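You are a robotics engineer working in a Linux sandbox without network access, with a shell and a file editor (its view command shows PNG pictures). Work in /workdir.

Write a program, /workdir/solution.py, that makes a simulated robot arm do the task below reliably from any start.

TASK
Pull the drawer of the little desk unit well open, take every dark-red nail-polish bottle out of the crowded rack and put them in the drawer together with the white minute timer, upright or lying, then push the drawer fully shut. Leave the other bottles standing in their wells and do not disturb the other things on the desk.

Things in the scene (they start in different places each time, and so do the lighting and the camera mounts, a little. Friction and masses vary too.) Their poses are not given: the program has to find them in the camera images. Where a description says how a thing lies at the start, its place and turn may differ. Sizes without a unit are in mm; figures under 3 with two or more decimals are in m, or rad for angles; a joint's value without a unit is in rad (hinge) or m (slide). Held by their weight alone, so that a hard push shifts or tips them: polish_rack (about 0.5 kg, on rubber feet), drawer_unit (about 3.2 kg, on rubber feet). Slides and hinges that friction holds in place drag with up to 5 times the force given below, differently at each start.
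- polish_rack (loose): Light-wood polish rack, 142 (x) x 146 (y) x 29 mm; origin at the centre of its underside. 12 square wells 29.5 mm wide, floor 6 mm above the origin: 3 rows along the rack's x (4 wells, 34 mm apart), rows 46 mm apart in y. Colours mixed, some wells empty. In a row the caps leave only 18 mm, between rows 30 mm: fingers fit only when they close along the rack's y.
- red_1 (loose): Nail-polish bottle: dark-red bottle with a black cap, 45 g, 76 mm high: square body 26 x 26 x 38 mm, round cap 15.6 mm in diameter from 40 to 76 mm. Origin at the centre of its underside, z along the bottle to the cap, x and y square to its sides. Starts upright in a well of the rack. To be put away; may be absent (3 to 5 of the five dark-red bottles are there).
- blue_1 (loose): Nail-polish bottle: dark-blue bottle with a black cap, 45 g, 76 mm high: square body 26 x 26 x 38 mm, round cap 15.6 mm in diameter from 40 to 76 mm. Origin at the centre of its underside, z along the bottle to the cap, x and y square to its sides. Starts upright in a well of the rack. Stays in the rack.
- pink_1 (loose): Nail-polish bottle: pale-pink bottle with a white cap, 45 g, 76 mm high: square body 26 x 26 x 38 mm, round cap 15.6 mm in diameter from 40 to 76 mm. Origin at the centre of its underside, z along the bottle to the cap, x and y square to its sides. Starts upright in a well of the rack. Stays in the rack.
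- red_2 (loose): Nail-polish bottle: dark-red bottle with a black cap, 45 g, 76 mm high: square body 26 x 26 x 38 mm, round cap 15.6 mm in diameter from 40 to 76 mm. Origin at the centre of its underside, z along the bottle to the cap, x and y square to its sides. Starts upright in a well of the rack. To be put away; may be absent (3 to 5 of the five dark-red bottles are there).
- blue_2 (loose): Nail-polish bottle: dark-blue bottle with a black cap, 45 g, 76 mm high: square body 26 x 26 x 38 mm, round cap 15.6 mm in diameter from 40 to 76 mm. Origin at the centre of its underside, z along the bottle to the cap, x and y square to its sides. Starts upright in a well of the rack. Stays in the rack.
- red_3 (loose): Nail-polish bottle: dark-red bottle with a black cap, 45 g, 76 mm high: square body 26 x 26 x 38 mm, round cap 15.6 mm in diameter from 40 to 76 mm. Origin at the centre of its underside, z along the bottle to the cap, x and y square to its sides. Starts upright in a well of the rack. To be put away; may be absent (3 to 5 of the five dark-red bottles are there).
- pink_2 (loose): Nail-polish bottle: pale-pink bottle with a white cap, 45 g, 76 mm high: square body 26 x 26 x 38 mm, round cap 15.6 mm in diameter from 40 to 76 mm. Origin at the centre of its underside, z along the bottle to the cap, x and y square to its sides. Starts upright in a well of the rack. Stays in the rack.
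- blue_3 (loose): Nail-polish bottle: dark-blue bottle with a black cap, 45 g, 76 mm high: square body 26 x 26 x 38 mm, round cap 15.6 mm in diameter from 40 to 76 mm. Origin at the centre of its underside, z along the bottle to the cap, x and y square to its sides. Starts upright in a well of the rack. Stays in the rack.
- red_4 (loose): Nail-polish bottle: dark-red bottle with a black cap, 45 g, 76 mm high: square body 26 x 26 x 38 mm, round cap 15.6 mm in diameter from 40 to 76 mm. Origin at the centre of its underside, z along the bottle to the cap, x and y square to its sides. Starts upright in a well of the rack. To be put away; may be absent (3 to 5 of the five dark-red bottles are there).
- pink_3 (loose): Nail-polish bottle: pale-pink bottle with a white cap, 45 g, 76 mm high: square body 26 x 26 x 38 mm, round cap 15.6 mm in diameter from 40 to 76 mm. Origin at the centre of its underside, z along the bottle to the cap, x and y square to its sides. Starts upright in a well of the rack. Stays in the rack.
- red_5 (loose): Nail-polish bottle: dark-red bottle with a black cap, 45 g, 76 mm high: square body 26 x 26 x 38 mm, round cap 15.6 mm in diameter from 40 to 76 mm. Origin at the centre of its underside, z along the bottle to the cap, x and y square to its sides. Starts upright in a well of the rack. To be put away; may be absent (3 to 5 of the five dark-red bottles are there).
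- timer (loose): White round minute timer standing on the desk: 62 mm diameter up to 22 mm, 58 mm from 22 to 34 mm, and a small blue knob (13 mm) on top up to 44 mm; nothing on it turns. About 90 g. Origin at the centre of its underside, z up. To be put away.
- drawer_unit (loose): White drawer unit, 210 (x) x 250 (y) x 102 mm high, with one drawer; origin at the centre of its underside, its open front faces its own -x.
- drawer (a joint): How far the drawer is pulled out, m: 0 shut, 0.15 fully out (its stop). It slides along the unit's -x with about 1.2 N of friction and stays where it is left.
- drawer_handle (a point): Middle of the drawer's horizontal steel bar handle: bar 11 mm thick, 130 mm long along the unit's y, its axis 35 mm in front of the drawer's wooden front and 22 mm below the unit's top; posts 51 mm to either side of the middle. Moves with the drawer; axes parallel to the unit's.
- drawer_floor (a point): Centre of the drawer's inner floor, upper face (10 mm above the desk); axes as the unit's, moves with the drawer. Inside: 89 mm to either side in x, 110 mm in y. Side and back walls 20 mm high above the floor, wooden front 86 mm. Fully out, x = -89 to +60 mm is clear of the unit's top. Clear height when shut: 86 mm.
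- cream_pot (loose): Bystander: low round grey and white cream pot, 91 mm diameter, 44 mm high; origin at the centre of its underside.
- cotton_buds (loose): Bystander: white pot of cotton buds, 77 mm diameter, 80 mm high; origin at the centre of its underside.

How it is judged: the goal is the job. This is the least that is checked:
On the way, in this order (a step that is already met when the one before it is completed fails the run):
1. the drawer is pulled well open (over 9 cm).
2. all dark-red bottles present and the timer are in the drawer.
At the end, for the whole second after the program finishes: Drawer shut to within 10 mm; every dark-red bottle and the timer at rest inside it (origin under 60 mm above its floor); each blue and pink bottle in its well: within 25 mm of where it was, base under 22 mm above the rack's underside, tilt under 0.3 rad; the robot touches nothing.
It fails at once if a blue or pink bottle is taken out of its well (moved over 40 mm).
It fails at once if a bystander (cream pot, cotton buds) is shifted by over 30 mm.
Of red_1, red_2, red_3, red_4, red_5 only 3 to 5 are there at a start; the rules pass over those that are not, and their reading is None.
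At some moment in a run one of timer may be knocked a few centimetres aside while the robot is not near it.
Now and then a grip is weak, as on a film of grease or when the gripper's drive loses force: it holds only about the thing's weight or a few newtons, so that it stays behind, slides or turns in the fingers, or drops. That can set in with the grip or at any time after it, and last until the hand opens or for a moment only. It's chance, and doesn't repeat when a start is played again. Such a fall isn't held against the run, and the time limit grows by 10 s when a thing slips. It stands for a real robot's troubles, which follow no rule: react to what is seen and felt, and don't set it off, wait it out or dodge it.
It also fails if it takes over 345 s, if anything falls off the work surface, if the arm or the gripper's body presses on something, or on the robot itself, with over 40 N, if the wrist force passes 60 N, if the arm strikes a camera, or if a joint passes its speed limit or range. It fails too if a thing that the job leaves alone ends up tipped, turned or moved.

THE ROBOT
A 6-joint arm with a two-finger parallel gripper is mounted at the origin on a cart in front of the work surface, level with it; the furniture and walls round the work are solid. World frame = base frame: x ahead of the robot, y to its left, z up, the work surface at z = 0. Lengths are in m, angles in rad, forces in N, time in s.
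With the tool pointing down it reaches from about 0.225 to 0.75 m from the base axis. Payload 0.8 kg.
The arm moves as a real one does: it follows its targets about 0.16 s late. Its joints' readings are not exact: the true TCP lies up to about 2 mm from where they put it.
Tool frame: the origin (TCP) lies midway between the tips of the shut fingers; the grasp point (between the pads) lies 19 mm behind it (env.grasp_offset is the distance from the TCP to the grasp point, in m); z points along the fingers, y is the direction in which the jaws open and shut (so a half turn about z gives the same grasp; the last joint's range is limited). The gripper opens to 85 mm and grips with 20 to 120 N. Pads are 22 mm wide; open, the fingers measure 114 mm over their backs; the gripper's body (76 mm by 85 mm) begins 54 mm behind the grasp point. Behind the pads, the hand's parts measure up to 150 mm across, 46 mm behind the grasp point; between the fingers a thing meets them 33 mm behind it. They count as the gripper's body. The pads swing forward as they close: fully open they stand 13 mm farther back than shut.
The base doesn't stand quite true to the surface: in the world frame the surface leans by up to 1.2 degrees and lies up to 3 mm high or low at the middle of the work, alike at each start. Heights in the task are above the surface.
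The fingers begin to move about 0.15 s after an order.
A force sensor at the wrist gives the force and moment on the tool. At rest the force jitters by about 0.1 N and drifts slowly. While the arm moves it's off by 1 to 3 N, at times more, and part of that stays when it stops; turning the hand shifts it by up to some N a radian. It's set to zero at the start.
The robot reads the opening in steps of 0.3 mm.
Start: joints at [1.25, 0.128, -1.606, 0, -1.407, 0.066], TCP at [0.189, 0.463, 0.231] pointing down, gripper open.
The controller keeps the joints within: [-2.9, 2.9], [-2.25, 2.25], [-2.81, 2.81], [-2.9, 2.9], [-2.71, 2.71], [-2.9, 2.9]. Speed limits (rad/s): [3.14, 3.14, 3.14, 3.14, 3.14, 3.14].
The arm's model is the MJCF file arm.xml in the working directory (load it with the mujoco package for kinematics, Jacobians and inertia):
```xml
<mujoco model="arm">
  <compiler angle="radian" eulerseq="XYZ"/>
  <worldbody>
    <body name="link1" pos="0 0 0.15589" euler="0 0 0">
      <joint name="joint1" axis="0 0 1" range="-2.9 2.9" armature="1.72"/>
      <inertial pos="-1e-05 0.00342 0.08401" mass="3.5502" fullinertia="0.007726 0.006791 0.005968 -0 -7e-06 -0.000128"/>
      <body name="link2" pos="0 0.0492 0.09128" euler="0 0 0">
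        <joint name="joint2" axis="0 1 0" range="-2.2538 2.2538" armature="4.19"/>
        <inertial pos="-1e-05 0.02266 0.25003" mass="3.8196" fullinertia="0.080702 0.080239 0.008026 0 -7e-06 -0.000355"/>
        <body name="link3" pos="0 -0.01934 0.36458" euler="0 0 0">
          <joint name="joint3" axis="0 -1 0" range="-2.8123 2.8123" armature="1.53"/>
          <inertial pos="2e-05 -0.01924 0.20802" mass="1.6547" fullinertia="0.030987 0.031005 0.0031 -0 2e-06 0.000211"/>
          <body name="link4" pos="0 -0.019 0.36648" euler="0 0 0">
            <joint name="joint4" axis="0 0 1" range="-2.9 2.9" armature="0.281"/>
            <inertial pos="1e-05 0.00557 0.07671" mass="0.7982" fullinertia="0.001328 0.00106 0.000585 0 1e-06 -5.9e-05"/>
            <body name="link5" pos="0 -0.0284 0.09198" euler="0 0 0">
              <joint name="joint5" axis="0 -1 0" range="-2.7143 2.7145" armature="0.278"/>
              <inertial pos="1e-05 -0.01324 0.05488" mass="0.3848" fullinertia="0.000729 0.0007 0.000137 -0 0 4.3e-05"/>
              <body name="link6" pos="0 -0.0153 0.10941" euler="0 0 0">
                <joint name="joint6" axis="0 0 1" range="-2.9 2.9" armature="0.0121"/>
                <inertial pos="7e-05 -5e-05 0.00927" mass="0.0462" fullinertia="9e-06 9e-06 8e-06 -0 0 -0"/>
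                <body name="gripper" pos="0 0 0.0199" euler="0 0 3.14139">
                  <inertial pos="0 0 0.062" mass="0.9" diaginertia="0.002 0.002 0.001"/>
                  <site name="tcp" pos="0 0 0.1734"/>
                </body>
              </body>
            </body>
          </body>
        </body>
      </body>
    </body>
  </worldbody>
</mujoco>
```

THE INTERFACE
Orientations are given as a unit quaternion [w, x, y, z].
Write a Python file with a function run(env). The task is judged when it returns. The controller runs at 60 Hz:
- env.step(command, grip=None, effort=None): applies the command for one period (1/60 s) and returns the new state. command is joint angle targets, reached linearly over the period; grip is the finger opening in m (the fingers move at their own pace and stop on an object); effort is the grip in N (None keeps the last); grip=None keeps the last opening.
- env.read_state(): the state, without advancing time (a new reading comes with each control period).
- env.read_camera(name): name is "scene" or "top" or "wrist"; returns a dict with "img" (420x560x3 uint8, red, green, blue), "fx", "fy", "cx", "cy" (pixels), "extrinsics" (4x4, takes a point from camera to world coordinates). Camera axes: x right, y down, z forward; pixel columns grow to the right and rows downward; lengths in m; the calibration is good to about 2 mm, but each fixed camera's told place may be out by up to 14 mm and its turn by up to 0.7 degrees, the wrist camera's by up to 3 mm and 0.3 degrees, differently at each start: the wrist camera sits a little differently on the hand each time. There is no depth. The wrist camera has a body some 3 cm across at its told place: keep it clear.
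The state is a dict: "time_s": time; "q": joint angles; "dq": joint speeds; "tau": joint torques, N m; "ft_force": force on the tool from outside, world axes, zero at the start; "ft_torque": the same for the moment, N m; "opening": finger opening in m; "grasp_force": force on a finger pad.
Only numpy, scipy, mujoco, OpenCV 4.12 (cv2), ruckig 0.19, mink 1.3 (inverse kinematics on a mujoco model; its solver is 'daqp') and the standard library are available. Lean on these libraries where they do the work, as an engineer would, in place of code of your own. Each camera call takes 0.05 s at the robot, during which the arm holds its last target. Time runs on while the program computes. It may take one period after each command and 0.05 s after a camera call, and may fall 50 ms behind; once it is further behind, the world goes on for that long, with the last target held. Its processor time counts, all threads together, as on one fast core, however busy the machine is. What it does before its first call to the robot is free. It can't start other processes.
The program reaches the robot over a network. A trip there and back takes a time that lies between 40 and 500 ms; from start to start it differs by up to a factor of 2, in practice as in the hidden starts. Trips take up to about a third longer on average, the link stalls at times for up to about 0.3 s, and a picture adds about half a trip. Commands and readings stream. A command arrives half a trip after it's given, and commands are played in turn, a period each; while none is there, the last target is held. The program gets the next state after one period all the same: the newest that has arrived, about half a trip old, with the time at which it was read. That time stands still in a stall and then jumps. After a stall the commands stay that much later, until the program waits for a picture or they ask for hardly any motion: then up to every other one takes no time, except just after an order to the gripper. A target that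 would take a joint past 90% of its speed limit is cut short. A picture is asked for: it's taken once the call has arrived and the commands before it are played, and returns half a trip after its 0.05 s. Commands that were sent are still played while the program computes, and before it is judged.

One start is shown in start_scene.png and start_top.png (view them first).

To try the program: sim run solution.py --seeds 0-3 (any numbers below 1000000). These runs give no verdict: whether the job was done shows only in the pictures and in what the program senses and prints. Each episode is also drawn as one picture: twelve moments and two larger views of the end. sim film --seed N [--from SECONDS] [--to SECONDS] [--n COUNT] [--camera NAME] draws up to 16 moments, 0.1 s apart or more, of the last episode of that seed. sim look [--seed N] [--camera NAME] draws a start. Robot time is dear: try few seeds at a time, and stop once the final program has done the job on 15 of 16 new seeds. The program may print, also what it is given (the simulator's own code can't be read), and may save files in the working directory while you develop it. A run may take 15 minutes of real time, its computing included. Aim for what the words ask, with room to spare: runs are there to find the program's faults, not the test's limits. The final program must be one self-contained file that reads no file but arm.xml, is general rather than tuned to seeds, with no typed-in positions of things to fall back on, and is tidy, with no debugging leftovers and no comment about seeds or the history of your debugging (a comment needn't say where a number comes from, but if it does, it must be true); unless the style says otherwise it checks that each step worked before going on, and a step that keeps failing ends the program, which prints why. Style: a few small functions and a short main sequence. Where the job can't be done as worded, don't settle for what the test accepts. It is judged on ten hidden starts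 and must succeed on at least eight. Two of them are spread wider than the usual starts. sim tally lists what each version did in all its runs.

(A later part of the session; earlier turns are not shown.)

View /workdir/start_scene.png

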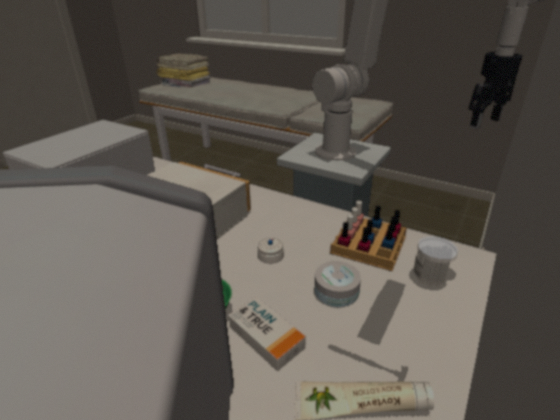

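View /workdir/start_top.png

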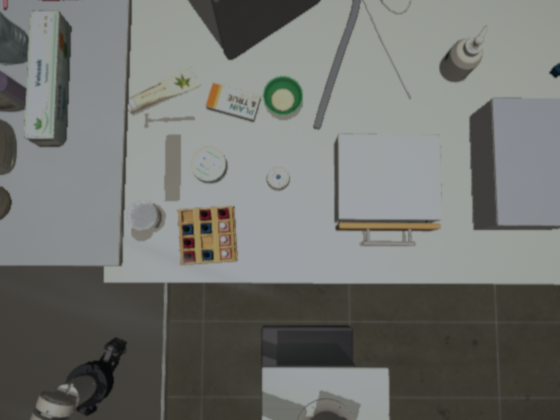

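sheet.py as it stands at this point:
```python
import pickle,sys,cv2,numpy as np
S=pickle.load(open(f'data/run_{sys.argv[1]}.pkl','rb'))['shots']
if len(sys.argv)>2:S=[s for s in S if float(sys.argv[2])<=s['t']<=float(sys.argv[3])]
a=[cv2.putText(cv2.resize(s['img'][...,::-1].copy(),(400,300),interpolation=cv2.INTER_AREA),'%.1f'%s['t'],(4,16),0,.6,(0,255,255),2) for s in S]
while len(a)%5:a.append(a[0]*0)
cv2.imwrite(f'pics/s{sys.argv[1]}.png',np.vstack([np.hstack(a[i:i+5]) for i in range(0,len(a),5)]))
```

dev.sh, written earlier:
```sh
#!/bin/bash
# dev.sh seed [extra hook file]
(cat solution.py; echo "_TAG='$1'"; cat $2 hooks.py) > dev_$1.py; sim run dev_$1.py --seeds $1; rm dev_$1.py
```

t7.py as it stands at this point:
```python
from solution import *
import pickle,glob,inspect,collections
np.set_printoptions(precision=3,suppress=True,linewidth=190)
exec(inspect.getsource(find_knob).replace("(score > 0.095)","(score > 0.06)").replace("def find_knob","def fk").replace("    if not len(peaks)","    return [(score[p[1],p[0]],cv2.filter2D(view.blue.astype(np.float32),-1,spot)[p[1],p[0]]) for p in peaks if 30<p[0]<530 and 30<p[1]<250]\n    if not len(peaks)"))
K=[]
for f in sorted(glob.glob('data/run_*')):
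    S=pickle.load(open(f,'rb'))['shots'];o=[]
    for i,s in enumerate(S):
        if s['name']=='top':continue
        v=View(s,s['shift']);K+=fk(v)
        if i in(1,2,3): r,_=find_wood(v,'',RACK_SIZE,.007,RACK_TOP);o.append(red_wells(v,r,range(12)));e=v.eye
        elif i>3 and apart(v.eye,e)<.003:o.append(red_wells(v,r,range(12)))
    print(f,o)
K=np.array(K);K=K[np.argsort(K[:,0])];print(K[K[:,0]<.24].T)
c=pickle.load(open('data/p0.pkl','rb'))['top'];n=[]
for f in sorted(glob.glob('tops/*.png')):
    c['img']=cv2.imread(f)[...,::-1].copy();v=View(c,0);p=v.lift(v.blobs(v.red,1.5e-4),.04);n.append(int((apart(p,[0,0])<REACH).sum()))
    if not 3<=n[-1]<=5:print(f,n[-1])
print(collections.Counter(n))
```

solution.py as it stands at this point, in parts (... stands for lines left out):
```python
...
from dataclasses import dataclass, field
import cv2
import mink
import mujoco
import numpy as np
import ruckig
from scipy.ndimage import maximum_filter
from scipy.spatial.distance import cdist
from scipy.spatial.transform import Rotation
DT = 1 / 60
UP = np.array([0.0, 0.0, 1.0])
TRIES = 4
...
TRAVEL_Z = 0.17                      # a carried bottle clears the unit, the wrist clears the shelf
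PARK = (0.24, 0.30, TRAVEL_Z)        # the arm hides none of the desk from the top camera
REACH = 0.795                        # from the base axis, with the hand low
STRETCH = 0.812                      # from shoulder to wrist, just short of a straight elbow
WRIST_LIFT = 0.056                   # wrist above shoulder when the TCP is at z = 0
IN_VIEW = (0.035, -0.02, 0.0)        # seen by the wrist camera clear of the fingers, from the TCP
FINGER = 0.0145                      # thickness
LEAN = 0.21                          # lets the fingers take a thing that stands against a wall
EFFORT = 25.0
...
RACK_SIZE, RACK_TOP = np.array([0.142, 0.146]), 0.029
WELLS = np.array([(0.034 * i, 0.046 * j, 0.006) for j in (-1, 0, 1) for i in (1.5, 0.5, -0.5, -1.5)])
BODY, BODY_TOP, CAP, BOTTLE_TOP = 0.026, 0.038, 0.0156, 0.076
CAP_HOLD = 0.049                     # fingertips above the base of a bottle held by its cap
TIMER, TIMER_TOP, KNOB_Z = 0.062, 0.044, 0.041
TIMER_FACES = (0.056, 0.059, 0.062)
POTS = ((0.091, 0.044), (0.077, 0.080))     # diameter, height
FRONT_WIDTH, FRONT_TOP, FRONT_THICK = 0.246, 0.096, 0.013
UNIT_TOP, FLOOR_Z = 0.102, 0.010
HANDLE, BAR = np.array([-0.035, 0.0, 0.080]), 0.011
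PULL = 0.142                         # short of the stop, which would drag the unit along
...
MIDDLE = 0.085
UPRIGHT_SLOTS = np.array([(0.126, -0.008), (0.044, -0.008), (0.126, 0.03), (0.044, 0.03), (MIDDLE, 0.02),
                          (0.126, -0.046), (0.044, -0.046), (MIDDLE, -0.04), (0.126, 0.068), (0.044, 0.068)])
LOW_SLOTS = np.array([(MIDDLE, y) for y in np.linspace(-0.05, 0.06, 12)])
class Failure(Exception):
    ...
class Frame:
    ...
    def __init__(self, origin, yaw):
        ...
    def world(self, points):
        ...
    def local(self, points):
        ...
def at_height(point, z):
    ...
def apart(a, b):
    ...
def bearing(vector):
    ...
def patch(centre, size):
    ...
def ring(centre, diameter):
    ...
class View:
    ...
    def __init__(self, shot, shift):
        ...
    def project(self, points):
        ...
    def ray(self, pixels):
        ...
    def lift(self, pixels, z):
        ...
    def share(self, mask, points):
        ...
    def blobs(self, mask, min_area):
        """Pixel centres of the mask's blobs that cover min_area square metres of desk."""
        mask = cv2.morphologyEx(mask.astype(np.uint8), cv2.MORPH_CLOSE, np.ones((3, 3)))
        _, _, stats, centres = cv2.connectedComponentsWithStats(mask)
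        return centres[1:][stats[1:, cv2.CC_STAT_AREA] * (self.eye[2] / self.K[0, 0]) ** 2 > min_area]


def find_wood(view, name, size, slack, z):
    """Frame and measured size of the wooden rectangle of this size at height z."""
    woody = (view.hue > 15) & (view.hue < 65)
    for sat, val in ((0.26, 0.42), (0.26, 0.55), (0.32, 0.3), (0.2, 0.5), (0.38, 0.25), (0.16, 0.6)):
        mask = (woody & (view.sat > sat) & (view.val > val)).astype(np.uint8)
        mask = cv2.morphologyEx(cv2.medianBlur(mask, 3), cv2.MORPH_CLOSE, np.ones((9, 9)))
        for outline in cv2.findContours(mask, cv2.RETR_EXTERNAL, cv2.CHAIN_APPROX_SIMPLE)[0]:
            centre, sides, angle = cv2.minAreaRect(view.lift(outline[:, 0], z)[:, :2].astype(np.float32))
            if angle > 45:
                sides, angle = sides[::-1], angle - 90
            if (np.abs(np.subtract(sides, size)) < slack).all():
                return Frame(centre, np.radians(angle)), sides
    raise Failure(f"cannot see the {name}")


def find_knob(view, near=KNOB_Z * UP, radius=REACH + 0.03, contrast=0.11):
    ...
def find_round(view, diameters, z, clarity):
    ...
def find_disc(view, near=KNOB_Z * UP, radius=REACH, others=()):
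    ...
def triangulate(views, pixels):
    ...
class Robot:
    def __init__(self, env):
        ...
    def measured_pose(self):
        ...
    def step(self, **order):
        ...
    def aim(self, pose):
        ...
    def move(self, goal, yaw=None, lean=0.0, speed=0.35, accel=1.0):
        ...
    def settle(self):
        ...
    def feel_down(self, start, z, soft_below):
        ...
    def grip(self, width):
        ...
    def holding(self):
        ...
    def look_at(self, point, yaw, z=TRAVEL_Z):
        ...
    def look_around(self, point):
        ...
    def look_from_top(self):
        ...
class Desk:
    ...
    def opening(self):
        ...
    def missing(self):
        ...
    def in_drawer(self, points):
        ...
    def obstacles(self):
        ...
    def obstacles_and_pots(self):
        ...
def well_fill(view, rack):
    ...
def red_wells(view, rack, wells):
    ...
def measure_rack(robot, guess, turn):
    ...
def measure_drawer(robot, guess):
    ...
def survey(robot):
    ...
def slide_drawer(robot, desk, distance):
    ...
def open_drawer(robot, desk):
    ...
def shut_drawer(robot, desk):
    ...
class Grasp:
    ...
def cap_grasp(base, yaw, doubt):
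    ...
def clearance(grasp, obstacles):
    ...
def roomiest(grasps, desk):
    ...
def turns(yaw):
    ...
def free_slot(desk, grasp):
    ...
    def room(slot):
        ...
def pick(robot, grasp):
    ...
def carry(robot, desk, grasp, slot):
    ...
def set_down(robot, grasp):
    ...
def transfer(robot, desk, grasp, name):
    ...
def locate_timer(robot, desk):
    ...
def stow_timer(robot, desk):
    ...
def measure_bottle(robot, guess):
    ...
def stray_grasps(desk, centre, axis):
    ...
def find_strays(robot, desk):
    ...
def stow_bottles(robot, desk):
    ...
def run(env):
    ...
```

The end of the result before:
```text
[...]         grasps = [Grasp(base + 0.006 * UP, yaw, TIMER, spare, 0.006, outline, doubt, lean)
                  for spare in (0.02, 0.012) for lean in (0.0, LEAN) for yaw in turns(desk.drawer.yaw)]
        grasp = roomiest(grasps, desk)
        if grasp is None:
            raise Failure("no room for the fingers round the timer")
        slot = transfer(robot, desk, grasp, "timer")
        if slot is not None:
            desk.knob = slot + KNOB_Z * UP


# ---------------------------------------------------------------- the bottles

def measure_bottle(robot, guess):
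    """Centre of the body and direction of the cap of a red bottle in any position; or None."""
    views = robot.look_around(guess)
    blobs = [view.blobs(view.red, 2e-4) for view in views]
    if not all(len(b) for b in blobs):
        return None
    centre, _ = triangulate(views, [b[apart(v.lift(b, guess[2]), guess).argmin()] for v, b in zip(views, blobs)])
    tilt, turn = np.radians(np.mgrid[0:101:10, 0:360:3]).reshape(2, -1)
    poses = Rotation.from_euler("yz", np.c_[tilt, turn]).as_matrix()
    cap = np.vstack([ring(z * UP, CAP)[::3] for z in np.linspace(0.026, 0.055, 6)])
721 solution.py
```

```bash
cd /workdir; sim run solution.py --seeds 300-305; sim tally | tail -3
```

```text
seed 300: ran (128.27 s, 0.2 s of it while the program computed)
  peaks (forces smoothed over 0.04 s; joint_speed as a share of its limit): {'wrist_N': 9.41, 'joint_speed': 0.69}
  printed:
    Done: drawer shut on the timer and all 3 red bottles.
seed 301: ran (138.33 s, 0.18 s of it while the program computed)
  peaks (forces smoothed over 0.04 s; joint_speed as a share of its limit): {'wrist_N': 10.13, 'joint_speed': 0.7}
  printed:
    Done: drawer shut on the timer and all 3 red bottles.
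seed 302: ran (216.72 s, 1.27 s of it while the program computed)
  peaks (forces smoothed over 0.04 s; joint_speed as a share of its limit): {'wrist_N': 10.4, 'joint_speed': 0.69}
  printed:
    160 s: missed or lost the bottle
    Done: drawer shut on the timer and all 5 red bottles.
seed 303: ran (141.73 s, 0.2 s of it while the program computed)
  peaks (forces smoothed over 0.04 s; joint_speed as a share of its limit): {'wrist_N': 9.68, 'joint_speed': 0.69}
  printed:
    Done: drawer shut on the timer and all 3 red bottles.
seed 304: ran (174.94 s, 0.07 s of it while the program computed)
  peaks (forces smoothed over 0.04 s; joint_speed as a share of its limit): {'wrist_N': 12.44, 'joint_speed': 0.73}
  printed:
    Done: drawer shut on the timer and all 5 red bottles.
seed 305: ran (172.96 s, 0.11 s of it while the program computed)
  peaks (forces smoothed over 0.04 s; joint_speed as a share of its limit): {'wrist_N': 11.61, 'joint_speed': 0.72}
  printed:
    Done: drawer shut on the timer and all 4 red bottles.
seed 300 drawn, picture: /workdir/pics/film_27_300.png
seed 301 drawn, picture: /workdir/pics/film_27_301.png
seed 302 drawn, picture: /workdir/pics/film_27_302.png
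seed 303 drawn, picture: /workdir/pics/film_27_303.png
seed 304 drawn, picture: /workdir/pics/film_27_304.png
seed 305 drawn, picture: /workdir/pics/film_27_305.png
6 run
version 18, dev_100.py: 1 runs, on seeds 100; peak wrist force 10 N, highest fall 0 mm, largest shift of a thing to be left alone 0 mm
version 19, dev_101.py: 1 runs, on seeds 101; peak wrist force 16 N, highest fall 0 mm, largest shift of a thing to be left alone 0 mm
version 20, solution.py as it stands: 6 runs, on seeds 300-305; peak wrist force 12 N, highest fall 0 mm, largest shift of a thing to be left alone 0 mm
```

View /workdir/pics/film_27_302.png

```bash
cd /workdir; sim film --seed 302 --from 150 --to 216 --n 12 --camera top
```

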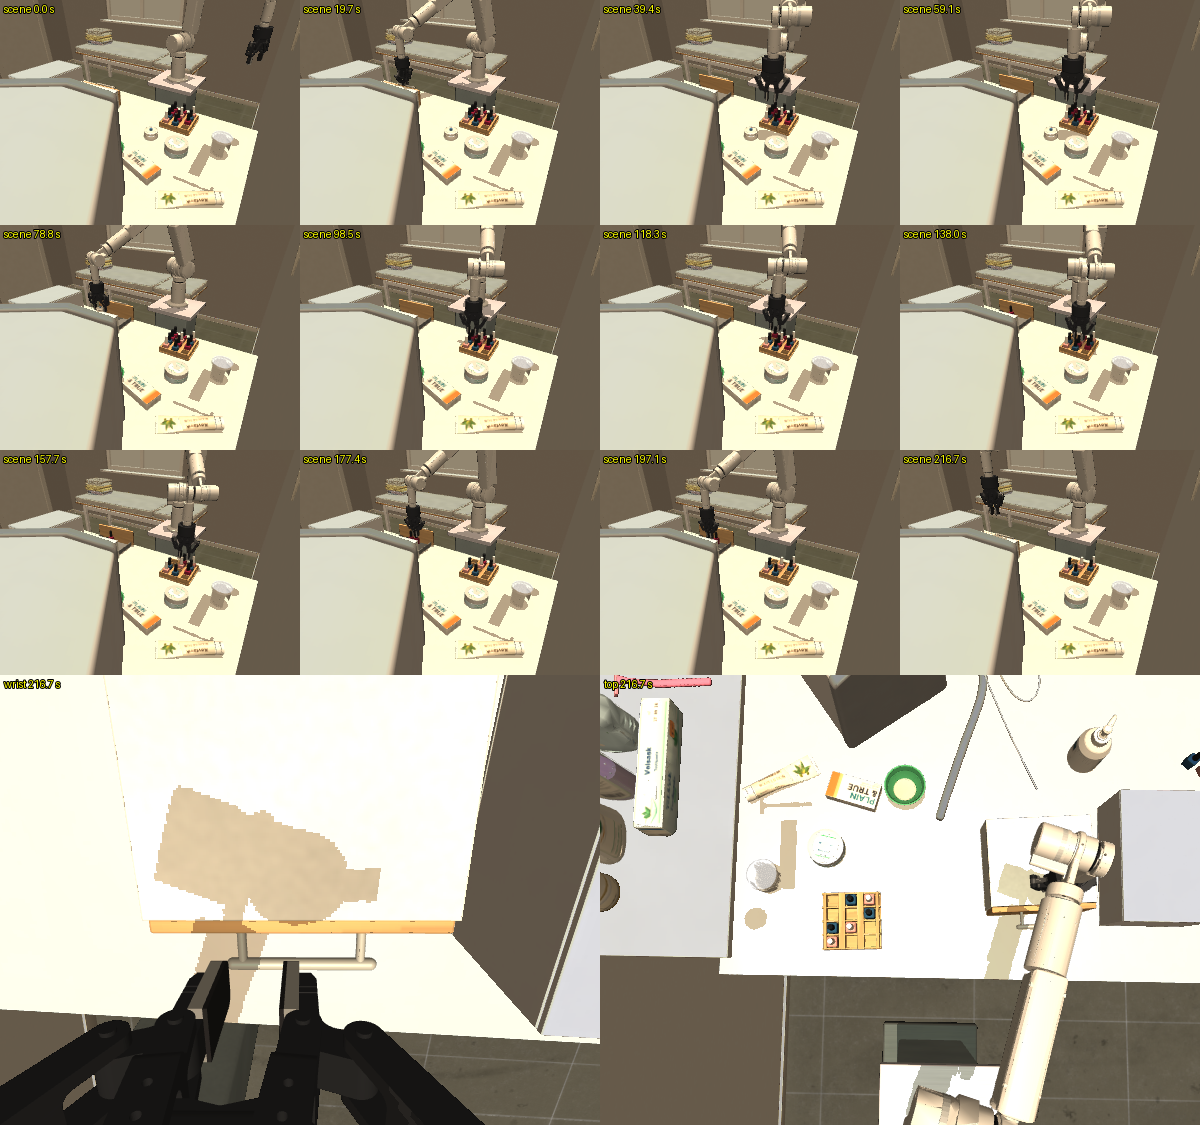

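```text
picture: /workdir/pics/part_0_302.png
```

```bash
cd /workdir; cat > stop.py <<'E'

_t=triangulate
def triangulate(v,p):
    r=_t(v,p);print('tri',np.round(r[0],4),round(r[1],4),np.round(p,1).tolist());return r
def transfer(*a): raise Failure('stop')
E
./dev.sh 302 stop.py; python3 sheet.py 302 27 70
```

View /workdir/pics/s302.png

```text
seed 302: ran (67.7 s, 1.37 s of it while the program computed)
  peaks (forces smoothed over 0.04 s; joint_speed as a share of its limit): {'wrist_N': 3.72, 'joint_speed': 0.51}
  printed:
    15.6 survey reds[2, 3, 5, 7, 9] keep[1, 4, 6, 10, 11] knob[0.654 0.175 0.041] rackF(0.5005,0.2358,0.048) o=85.3 F[4. 3. 2.]
    26.9 slide_drawer 0.0275 o=24.0 F[4. 4. 3.]
    tri [0.6549 0.1714 0.0186] 0.0006 [[339.0, 141.0], [215.0, 142.0], [276.0, 141.0]]
    tri [0.6552 0.1711 0.0201] 0.0006 [[340.0, 141.0], [215.0, 142.0], [277.0, 141.0]]
    tri [0.6551 0.1716 0.0197] 0.0005 [[340.0, 141.0], [215.0, 142.0], [277.0, 141.0]]
    tri [0.6551 0.1714 0.0201] 0.0006 [[340.0, 141.0], [215.0, 142.0], [276.0, 141.0]]
    Gave up: cannot find the timer
    shifts [0.0028 0.0007 0.    ] [-0.014  0.01   0.   ]
seed 302 drawn, picture: /workdir/pics/film_28_302.png
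1 run
```

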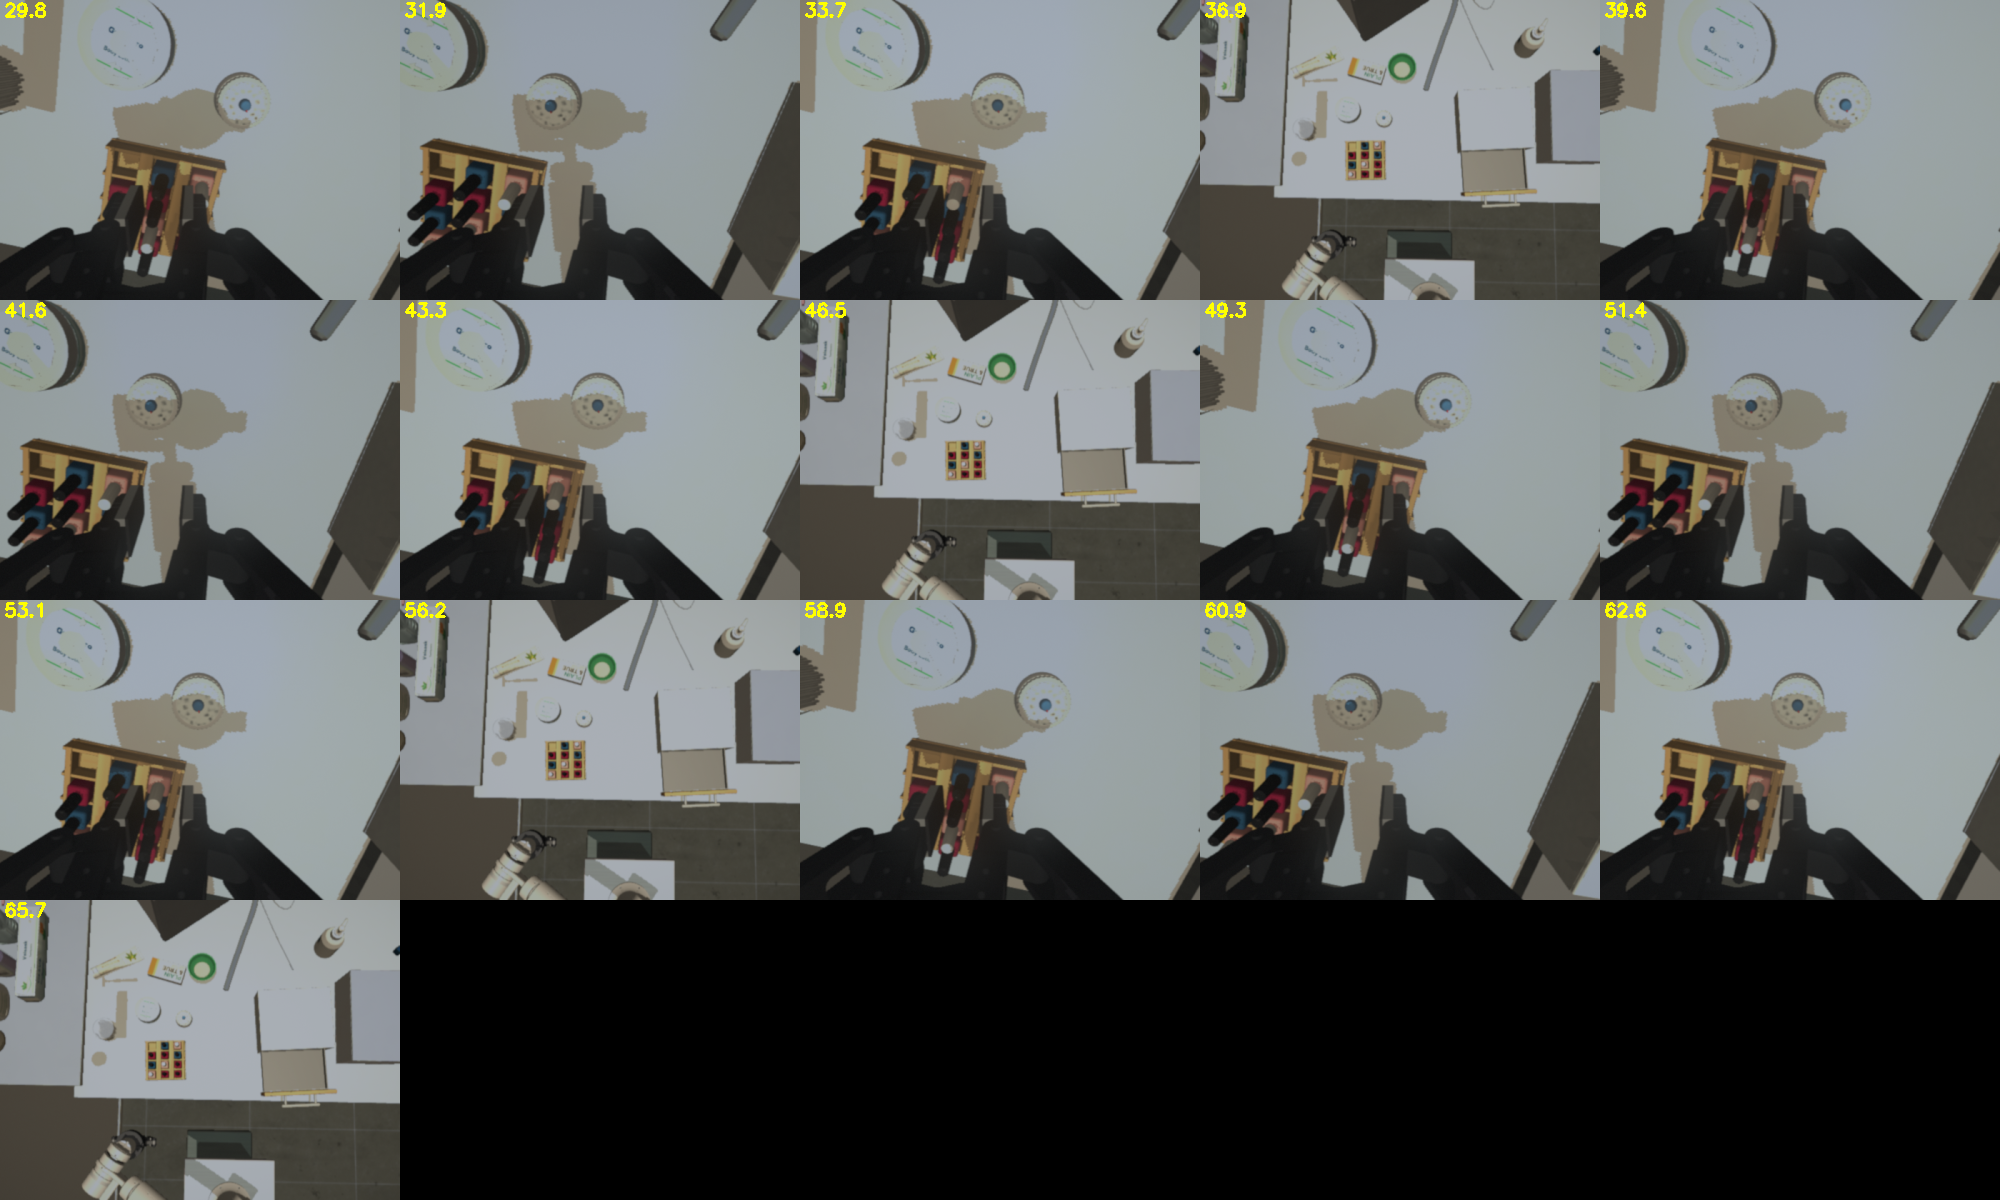

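```bash
cd /workdir; cat > t9.py <<'E'
from solution import *
import pickle,glob,inspect
np.set_printoptions(precision=2,suppress=True,linewidth=200)
src=inspect.getsource(find_wood);i=src.index("((0.26, 0.42)");j=src.index(":\n",i)
exec((src[:i]+"TH"+src[j:]).replace("def find_wood","def fw"))
def sc(view,z,tint,k):
    scale = view.K[0, 0] / (view.eye[2] - z);n = int(0.024 * scale) + 1
    r = np.hypot(*np.mgrid[-n:n + 1, -n:n + 1]) / scale
    spot, dial = (m / m.sum() for m in (r < 0.005, (r > 0.011) & (r < 0.022)))
    b = (view.rgb[..., 2] - view.rgb[..., 0]) / (view.val + 0.3)
    s= cv2.filter2D(b, -1, spot - dial) - k * cv2.filter2D(np.maximum(0, view.sat - tint) + np.maximum(0, 0.3 - view.val), -1, dial)
    p=np.argwhere((s==maximum_filter(s,2*n))&(s>0.02))[:,::-1];return p,s[p[:,1],p[:,0]]
R={}
for f in sorted(glob.glob('data/run_*')):
    S=pickle.load(open(f,'rb'))['shots']
    for i,s in enumerate(S):
        if s['name']=='top':continue
        v=View(s,s['shift'])
        if abs(s['extrinsics'][2,3]-.3716)<.003:
            o=[]
            for TH in [[(a,.42)] for a in (.12,.16,.2,.23,.26,.29,.32,.35,.38,.42)]:
                try:w,sz=fw(v,'',(0.028, FRONT_WIDTH), (0.021, 0.012), FRONT_TOP);o.append(w.world((-sz[0]/2,0,0))[0]*1e3)
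                except Failure:o.append(np.nan)
            o=np.array(o);o-=np.nanmedian(o)
            if np.nanmax(abs(o))>2 or np.isnan(o[2:7]).any():print(f,s['t'],o.round(1))
        if i==2:rk,_=find_wood(v,'',RACK_SIZE,.007,RACK_TOP)
        if i>=2:
          for key in [(.08,2),(.18,2),(.2,3),(.25,3)]:
            p,c=sc(v,KNOB_Z,*key)
            if not len(p):continue
            m=(p[:,0]>100)&(p[:,0]<450)&(p[:,1]>30)&(p[:,1]<250);inr=(abs(rk.local(v.lift(p,.04))[:,:2])<.085).all(1)
            R.setdefault(key,[[],[]]);R[key][0]+=list(c[m&inr]);R[key][1]+=list(c[m&~inr&(c>.09)&(c<.24)])
for k,(a,b) in R.items():print(k,'rack',np.sort(a)[-5:],'other',np.sort(b))
S=pickle.load(open('data/run_302.pkl','rb'))['shots'];v=View(S[7],0);print(v.sat[170,290],v.hue[170,290],[sc(v,KNOB_Z,*k)[1].max() for k in R])
E
python3 t9.py
```

```text
data/run_101.pkl 28.9 [ nan  nan  nan -1.8  0.  -0.   0.   0.  -0.   0.9]
data/run_102.pkl 14.0667 [nan nan nan nan nan nan nan nan  0. nan]
data/run_102.pkl 124.65 [nan nan nan nan nan nan nan nan  0. nan]
data/run_14.pkl 14.9333 [-0.2 -0.3  0.2  0.7  0.8 -3.4 -2.9  1.1  nan  nan]
data/run_14.pkl 26.4083 [ nan  nan  nan -0.4 -0.5 -0.4  0.4  0.4  0.5  nan]
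data/run_25.pkl 26.45 [ nan  nan -0.5 -0.5 -0.5 -0.4  0.4  0.4  0.4 12.5]
data/run_3.pkl 26.625 [ nan  nan  nan -0.9 -0.1 -0.1  0.1  0.3  0.8  nan]
data/run_302.pkl 15.575 [ nan  nan  nan  nan -0.4 -0.4 -0.4  0.4  0.4  0.4]
data/run_4.pkl 26.1167 [152.3  -0.9  -0.    0.   -0.   -0.   -0.    0.    0.9   0.9]
(0.08, 2) rack [0.05 0.06] other [0.1  0.1  0.11 0.11 0.11 0.17 0.18 0.19 0.2  0.2  0.22 0.23 0.23 0.23]
(0.18, 2) rack [0.13 0.13 0.13 0.17 0.26] other [0.09 0.1  0.18 0.23 0.23 0.23 0.23 0.23 0.23]
(0.2, 3) rack [0.08 0.08 0.11 0.14 0.27] other [0.09 0.09 0.09 0.09 0.09 0.1  0.1  0.1  0.1  0.18 0.23 0.24]
(0.25, 3) rack [0.13 0.14 0.18 0.2  0.32] other [0.09 0.09 0.09 0.09 0.09 0.09 0.09 0.09 0.09 0.09 0.09 0.09 0.09 0.09 0.09 0.09 0.1  0.1  0.1  0.1  0.11 0.12 0.12 0.12 0.13 0.13 0.13 0.13 0.13 0.14 0.14 0.18 0.23]
0.20052226 34.71043 [np.float32(0.1089533), np.float32(0.24117884), np.float32(0.24629687), np.float32(0.3076233)]
```

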